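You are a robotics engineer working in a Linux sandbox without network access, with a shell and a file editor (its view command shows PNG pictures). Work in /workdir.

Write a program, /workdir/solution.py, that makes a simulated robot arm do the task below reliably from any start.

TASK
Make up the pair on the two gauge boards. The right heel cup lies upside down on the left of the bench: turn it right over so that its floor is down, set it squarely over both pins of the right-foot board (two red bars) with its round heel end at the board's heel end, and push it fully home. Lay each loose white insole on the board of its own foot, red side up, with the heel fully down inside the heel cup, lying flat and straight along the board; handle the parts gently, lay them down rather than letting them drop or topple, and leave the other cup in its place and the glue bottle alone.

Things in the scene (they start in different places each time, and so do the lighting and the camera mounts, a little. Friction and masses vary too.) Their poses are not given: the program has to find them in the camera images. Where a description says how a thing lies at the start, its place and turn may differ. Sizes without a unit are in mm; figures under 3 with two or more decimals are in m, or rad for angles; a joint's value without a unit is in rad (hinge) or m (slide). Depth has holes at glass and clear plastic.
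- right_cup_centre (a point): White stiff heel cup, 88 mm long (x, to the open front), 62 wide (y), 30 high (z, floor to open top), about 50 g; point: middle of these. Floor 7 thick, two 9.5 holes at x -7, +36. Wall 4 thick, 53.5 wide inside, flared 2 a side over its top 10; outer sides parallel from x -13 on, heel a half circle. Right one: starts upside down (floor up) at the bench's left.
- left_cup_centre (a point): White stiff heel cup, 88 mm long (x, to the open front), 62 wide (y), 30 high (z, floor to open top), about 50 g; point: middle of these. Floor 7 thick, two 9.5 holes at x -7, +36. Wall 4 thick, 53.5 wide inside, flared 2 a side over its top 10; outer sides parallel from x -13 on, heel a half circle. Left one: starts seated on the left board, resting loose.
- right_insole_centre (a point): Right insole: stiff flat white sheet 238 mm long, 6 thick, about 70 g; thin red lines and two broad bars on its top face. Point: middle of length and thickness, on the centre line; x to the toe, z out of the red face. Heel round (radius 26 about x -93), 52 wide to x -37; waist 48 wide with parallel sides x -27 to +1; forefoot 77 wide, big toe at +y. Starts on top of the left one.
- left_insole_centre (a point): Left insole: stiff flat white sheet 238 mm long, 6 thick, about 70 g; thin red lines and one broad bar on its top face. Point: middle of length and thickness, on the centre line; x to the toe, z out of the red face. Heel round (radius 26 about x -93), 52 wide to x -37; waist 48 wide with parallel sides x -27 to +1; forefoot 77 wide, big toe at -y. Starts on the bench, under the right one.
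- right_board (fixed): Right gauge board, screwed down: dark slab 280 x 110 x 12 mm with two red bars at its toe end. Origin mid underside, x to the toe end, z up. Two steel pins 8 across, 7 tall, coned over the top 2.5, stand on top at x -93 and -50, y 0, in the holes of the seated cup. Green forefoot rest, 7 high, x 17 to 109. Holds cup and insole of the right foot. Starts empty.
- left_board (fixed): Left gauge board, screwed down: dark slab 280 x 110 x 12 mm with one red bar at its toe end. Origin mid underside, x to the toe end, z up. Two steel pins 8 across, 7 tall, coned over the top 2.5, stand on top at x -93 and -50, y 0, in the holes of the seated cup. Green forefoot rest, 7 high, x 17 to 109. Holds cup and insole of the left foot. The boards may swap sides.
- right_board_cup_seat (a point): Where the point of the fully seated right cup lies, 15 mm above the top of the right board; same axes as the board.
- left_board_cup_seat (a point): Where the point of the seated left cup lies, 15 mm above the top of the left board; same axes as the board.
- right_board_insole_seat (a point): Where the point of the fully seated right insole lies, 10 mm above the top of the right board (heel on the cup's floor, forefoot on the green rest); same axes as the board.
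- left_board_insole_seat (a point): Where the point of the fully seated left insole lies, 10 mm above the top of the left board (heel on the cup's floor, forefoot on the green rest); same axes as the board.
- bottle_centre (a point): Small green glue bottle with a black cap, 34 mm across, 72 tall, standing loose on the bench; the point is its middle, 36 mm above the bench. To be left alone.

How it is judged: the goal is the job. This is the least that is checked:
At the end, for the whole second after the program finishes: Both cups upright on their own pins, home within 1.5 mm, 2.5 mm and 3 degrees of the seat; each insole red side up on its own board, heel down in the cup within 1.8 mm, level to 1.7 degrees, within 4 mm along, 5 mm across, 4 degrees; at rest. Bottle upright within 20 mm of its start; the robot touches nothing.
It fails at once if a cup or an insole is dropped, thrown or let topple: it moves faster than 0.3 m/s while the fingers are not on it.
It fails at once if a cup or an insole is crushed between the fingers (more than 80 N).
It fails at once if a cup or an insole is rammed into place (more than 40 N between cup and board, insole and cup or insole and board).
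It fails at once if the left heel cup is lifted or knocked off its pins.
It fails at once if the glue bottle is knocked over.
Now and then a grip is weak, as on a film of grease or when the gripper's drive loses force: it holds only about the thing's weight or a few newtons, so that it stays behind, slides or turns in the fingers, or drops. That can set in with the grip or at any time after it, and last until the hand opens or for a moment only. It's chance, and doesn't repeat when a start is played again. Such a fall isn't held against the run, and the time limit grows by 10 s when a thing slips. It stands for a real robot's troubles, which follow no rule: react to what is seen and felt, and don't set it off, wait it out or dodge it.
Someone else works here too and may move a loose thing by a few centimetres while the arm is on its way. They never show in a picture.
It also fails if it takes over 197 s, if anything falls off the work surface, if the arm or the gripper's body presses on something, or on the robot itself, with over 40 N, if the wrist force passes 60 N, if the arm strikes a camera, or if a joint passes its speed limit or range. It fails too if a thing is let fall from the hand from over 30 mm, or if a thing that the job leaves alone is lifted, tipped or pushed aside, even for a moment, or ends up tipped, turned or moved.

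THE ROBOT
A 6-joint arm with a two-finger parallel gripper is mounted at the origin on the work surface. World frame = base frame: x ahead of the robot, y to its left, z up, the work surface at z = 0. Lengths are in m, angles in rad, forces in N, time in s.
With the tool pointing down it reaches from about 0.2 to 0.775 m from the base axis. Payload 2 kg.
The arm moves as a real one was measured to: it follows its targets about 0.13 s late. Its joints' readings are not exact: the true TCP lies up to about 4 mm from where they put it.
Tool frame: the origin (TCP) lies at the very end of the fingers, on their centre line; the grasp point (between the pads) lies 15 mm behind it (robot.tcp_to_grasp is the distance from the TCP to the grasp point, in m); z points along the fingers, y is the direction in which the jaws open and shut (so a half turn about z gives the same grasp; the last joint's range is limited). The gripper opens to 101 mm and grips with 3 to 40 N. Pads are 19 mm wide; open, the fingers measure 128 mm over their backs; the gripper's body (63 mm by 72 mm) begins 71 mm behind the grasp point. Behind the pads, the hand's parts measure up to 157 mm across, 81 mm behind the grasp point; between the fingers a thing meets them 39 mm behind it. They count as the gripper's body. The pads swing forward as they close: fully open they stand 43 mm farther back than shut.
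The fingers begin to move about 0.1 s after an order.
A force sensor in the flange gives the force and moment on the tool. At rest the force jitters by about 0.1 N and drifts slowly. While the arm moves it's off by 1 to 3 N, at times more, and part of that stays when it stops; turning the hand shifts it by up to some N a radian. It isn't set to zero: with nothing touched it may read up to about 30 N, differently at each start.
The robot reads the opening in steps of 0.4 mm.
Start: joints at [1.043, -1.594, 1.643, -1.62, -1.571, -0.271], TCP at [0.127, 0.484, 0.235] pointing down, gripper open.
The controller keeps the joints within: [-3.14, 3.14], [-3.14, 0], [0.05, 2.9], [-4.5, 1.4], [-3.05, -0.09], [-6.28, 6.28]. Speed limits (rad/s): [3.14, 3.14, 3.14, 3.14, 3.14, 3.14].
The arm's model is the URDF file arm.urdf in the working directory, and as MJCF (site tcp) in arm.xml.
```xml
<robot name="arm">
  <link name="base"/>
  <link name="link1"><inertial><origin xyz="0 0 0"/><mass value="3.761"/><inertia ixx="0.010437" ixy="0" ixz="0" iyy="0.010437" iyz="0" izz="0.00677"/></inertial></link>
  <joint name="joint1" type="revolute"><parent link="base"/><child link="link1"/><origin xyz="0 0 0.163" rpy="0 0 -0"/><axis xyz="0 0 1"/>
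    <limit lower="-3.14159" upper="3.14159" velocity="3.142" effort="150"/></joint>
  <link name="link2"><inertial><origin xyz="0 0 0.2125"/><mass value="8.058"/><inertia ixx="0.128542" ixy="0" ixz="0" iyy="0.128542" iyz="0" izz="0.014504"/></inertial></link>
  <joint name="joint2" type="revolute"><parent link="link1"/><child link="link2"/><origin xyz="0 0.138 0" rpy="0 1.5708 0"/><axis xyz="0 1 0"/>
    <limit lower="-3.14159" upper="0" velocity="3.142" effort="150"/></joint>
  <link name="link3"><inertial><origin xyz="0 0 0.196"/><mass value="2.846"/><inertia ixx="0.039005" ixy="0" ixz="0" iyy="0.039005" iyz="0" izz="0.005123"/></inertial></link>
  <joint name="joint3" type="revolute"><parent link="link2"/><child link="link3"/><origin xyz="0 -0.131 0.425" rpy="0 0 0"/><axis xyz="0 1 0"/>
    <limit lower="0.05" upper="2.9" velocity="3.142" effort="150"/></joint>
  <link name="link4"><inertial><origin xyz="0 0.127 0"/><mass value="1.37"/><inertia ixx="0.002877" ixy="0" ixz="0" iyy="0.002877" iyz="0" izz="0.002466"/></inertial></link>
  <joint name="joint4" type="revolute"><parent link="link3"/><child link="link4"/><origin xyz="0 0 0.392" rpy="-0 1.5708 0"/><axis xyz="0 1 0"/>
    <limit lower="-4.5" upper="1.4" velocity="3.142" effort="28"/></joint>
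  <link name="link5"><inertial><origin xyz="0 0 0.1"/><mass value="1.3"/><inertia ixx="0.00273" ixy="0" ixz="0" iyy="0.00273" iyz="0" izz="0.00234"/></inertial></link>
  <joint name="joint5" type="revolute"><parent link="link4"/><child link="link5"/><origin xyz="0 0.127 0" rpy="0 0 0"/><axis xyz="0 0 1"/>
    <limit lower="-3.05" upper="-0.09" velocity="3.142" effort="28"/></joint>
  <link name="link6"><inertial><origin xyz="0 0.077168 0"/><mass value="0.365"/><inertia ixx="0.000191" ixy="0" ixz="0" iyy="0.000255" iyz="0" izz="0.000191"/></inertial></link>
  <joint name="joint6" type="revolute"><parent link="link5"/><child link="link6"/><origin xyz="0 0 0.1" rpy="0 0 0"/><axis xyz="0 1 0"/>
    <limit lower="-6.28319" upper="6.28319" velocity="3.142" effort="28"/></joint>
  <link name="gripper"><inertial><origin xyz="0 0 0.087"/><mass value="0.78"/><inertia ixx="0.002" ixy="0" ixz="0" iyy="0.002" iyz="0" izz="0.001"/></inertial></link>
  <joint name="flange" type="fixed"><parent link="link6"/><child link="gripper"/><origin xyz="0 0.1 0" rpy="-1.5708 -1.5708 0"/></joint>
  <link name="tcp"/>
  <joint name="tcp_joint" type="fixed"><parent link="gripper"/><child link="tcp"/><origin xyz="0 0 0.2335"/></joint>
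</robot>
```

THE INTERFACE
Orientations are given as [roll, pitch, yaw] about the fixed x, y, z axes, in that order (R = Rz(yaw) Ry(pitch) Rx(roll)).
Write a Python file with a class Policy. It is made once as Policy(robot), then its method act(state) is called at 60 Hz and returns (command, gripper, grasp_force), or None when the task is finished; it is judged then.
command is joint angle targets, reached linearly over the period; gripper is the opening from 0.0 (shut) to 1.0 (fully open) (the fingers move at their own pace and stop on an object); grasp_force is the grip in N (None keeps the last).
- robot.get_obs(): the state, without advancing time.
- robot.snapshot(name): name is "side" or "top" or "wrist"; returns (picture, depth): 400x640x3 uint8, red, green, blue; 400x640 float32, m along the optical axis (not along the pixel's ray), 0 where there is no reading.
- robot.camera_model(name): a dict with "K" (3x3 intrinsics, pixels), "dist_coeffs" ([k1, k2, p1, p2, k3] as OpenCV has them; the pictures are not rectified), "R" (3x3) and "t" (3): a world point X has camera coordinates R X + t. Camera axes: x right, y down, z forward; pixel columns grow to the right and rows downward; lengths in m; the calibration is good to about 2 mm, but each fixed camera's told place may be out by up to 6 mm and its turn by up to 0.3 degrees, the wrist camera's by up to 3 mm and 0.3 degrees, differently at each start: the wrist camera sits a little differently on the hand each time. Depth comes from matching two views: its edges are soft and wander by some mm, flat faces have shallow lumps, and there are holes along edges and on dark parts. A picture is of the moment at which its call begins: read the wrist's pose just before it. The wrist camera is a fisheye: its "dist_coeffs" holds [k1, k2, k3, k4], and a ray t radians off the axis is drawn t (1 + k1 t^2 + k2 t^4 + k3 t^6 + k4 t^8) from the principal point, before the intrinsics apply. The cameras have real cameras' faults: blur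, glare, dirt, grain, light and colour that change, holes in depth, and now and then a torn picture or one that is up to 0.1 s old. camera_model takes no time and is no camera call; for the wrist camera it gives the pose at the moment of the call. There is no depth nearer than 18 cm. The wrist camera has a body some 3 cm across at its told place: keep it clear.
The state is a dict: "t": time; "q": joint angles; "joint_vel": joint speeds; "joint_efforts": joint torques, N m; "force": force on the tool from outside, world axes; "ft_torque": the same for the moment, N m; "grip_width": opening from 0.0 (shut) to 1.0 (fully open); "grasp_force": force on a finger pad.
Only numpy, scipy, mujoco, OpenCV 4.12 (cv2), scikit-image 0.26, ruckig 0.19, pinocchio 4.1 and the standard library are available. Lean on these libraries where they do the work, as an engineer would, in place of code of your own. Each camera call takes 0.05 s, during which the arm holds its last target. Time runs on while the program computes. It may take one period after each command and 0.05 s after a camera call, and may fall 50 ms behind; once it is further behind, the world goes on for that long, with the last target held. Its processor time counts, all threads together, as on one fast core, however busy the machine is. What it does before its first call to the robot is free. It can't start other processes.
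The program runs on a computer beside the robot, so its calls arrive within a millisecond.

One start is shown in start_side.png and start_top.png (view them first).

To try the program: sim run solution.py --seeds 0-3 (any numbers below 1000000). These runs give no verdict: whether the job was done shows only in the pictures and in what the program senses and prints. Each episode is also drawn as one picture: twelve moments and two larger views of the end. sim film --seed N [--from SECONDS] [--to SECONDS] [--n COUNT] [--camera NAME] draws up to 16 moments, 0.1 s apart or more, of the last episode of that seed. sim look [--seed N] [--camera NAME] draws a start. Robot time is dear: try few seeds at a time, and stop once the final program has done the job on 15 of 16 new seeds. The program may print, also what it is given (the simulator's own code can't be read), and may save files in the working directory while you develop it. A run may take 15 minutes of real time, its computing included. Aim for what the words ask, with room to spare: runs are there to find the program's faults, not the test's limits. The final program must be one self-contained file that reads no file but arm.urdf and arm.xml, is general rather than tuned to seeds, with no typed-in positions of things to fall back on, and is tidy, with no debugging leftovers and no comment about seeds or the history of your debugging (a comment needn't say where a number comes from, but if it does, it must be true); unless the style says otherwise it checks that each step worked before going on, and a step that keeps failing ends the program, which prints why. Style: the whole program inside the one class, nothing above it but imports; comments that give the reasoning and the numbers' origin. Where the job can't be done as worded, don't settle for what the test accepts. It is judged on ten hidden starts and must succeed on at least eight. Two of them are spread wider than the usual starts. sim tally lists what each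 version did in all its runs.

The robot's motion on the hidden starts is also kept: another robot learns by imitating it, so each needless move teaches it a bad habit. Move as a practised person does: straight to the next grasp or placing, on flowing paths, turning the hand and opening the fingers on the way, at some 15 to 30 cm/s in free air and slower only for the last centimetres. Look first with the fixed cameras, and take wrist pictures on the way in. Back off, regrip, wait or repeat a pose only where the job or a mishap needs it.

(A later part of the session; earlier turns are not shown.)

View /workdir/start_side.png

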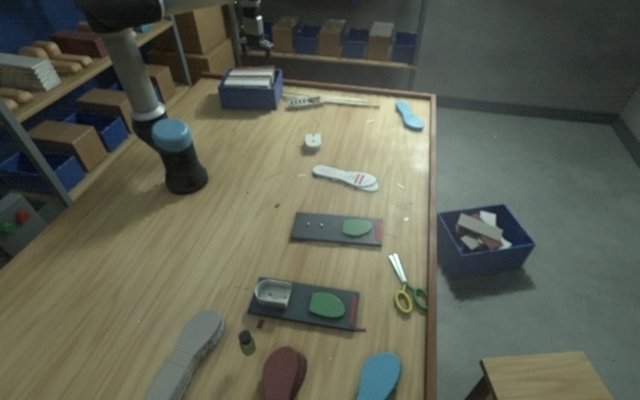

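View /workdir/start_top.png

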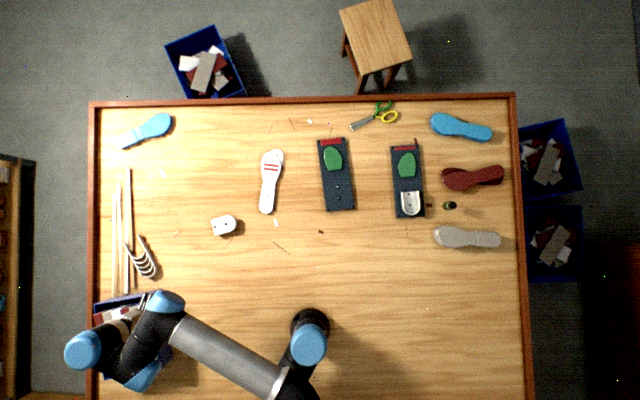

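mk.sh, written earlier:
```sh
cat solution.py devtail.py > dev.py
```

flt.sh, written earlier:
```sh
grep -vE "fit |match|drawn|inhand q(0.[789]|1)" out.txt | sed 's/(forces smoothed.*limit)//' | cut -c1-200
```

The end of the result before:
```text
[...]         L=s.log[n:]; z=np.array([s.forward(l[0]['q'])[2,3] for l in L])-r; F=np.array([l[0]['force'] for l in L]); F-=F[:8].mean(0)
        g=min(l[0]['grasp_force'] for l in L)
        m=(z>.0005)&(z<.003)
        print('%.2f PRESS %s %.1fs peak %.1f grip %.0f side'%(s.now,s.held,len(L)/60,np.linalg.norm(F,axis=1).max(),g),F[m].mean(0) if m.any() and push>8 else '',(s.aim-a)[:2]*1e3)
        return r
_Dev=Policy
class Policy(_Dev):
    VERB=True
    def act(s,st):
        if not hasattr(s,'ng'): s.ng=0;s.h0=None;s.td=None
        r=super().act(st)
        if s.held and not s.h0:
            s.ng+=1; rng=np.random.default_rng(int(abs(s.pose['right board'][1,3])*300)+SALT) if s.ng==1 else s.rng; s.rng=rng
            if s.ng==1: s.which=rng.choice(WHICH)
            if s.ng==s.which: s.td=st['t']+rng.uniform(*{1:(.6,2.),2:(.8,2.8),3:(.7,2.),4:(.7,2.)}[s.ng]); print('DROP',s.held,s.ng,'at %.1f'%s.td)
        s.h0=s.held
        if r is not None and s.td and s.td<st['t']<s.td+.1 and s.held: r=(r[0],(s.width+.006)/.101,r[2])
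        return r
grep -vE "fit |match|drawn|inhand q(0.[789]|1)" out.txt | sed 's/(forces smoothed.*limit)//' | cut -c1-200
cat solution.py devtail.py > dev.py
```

```bash
cd /workdir && sed -n 1200,1290p solution.py; sh mk.sh; (cat dev.py; echo "WHICH=[1,2,2,2];SALT=0"; cat droptail.py) > p2.py; sim run p2.py --seeds 31,33,34,35 > out.txt; sh flt.sh | grep -vE "pressed|PRESS|home \["
```

```text

    def make_reliefs(self):
        reliefs = {name: self.relief(name, np.eye(4)) for name in ("left board", "right board")}
        reliefs["stack"] = self.relief("right insole", self.frame(0, 0, 0.009))
        for name in ("left insole", "right insole"):
            reliefs[name] = self.relief(name, self.frame(0, 0, 0.003))
        for name, rest in self.rests.items():
            reliefs[name] = self.relief("cup", self.on_bench(0, 0, 0, rest.axes))
        return reliefs

    def relief(self, name, pose):
        """A thing's height seen from above, as soft as the depth, with 10 mm of bench round it."""
        skin = self.moved(pose, self.shapes[name].skin)
        radius, fine = np.hypot(skin[:, 0], skin[:, 1]).max() + 0.012, self.CELL / 2
        half = int(np.ceil(radius / fine / 4)) * 4
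        image = np.zeros((2 * half + 1, 2 * half + 1), np.float32)
        np.maximum.at(image, tuple(np.rint(skin[:, :2] / fine).astype(int).T + half), skin[:, 2])
        image = cv2.morphologyEx(image, cv2.MORPH_CLOSE, np.ones((3, 3)))
        within = cv2.dilate((image > 0).astype(np.float32), self.disc(0.02))
        image = cv2.GaussianBlur(image, (0, 0), 1.5) * within
        i, j = np.nonzero(within[::2, ::2])
        points = np.c_[(2 * i - half) * fine, (2 * j - half) * fine, image[2 * i, 2 * j]]
        step = cv2.morphologyEx(image, cv2.MORPH_GRADIENT, np.ones((3, 3)))[2 * i, 2 * j]
        flats = points[(points[:, 2] > 0.005) & (step < 0.0006)]
        image, yaws = cv2.blur(image, (3, 3)), np.arange(0, 360, 10.0)
        kernels = [[cv2.warpAffine(a, cv2.getRotationMatrix2D((half, half), yaw, 1), a.shape)[::4, ::4]
                    for a in (within, image, image ** 2)] for yaw in yaws]
        return SimpleNamespace(pose=pose, radius=radius, points=points, flats=flats,
                               yaws=np.radians(yaws), kernels=np.array(kernels))

    # ----------------------------------------------------------------- geometry

    def set_back(self, opening):
        """How far behind the TCP the fingertips stand. Each swings on 55 mm links from 3.3 degrees;
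        that gives the task's 43 mm when open and agreed with touches of the bench at six openings."""
        return 0.055 * (0.998 - np.sqrt(1 - (0.058 + opening / 0.11) ** 2))

    @staticmethod
    def frame(x, y, z, yaw=0.0, pitch=0.0, roll=0.0):
        pose = np.eye(4)
        pose[:3, :3], pose[:3, 3] = Rotation.from_euler("ZYX", [yaw, pitch, roll]).as_matrix(), (x, y, z)
        return pose

    def matrix(self, vector):
        return self.frame(*vector) @ np.diag([1.0, -1, -1, 1])

    @staticmethod
    def vector(hand, near):
        """The hand vector of a pose, with its yaw taken the short way from that of near."""
        angles = Rotation.from_matrix(hand[:3, :3] * [1, -1, -1]).as_euler("ZYX")
        angles[0] = near[3] + (angles[0] - near[3] + np.pi) % (2 * np.pi) - np.pi
        return np.append(hand[:3, 3], angles)

    @staticmethod
    def heading(pose):
        """Yaw read from the y axis, which pitching in the jaws leaves alone."""
        return np.arctan2(-pose[0, 1], pose[1, 1])

    @staticmethod
    def moved(pose, points):
        points = np.asarray(points, float)
        if not points.size:
            return points
        return cv2.transform(np.ascontiguousarray(points).reshape(1, -1, 3), pose[:3]).reshape(points.shape)

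    @staticmethod
    def gap(a, b, radius=0.06):
        """How far two poses differ: their shift, plus what their turn does at the given radius."""
        turn = np.linalg.norm(cv2.Rodrigues(a[:3, :3].T @ b[:3, :3])[0])
        return np.linalg.norm(a[:3, 3] - b[:3, 3]) + radius * turn

    def forward(self, q):
        self.arm_data.qpos[:] = q
        mujoco.mj_kinematics(self.arm, self.arm_data)
        pose = np.eye(4)
        pose[:3, :3], pose[:3, 3] = self.arm_data.site_xmat[0].reshape(3, 3), self.arm_data.site_xpos[0]
        return pose

    def inverse(self, hand, q, rounds):
        """Damped Newton steps from q toward a hand pose."""
        q, jacobian = np.array(q, float), np.zeros((6, 6))
        for _ in range(rounds):
            pose = self.forward(q)
            mujoco.mj_comPos(self.arm, self.arm_data)
            mujoco.mj_jacSite(self.arm, self.arm_data, jacobian[:3], jacobian[3:], 0)
            error = np.append(hand[:3, 3] - pose[:3, 3], cv2.Rodrigues(hand[:3, :3] @ pose[:3, :3].T)[0])
            q += np.clip(np.linalg.solve(jacobian.T @ jacobian + 1e-5 * np.eye(6), jacobian.T @ error), -0.4, 0.4)
        return q
seed 31: ran (40.49 s, 0.51 s of it while the program computed)
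  peaks : {'wrist_N': 7.03, 'joint_speed': 0.53}; upsets: ['right_cup was moved 18 mm at 1.5 s']
  printed:
    DROP cup 2 at 12.4
    11.06 inhand q0.69 [-0.29  0.08  0.12] [ 0.18  0.12 -0.29]
    12.7 s, cup: it slipped out of the fingers
    30.7 s, left insole: it is not held firmly
    30.7 s, left insole: it slipped out of the fingers
    Done: the cup and both insoles were seen on their seats.
    saved 52_-12
seed 33: ran (37.94 s, 0.44 s of it while the program computed)
  peaks : {'wrist_N': 8.09, 'joint_speed': 0.54}; upsets: ['right_cup was moved 18 mm at 1.7 s']
  printed:
    DROP cup 2 at 12.2
    12.5 s, cup: it slipped out of the fingers
    Done: the cup and both insoles were seen on their seats.
    saved 53_-15
seed 34: ran (37.92 s, 0.22 s of it while the program computed)
  peaks : {'wrist_N': 17.44, 'joint_speed': 0.61}
  printed:
    DROP cup 1 at 5.3
    5.5 s, cup: the hand met something
    5.8 s, cup: the hand met something
    11.78 inhand q0.61 [-0.57 -0.34  0.01] [ 0.07  0.09 -0.38]
    Done: the cup and both insoles were seen on their seats.
    saved 48_-38
seed 35: ran (36.56 s, 0.53 s of it while the program computed)
  peaks : {'wrist_N': 8.1, 'joint_speed': 0.52}; upsets: ['right_cup was moved 22 mm at 1.1 s']
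  printed:
    DROP cup 2 at 12.8
    10.94 inhand q0.65 [-0.8  -0.12 -0.18] [-0.01  0.56 -0.27]
    13.1 s, cup: it slipped out of the fingers
    Done: the cup and both insoles were seen on their seats.
    saved 58_-6
4 run
```

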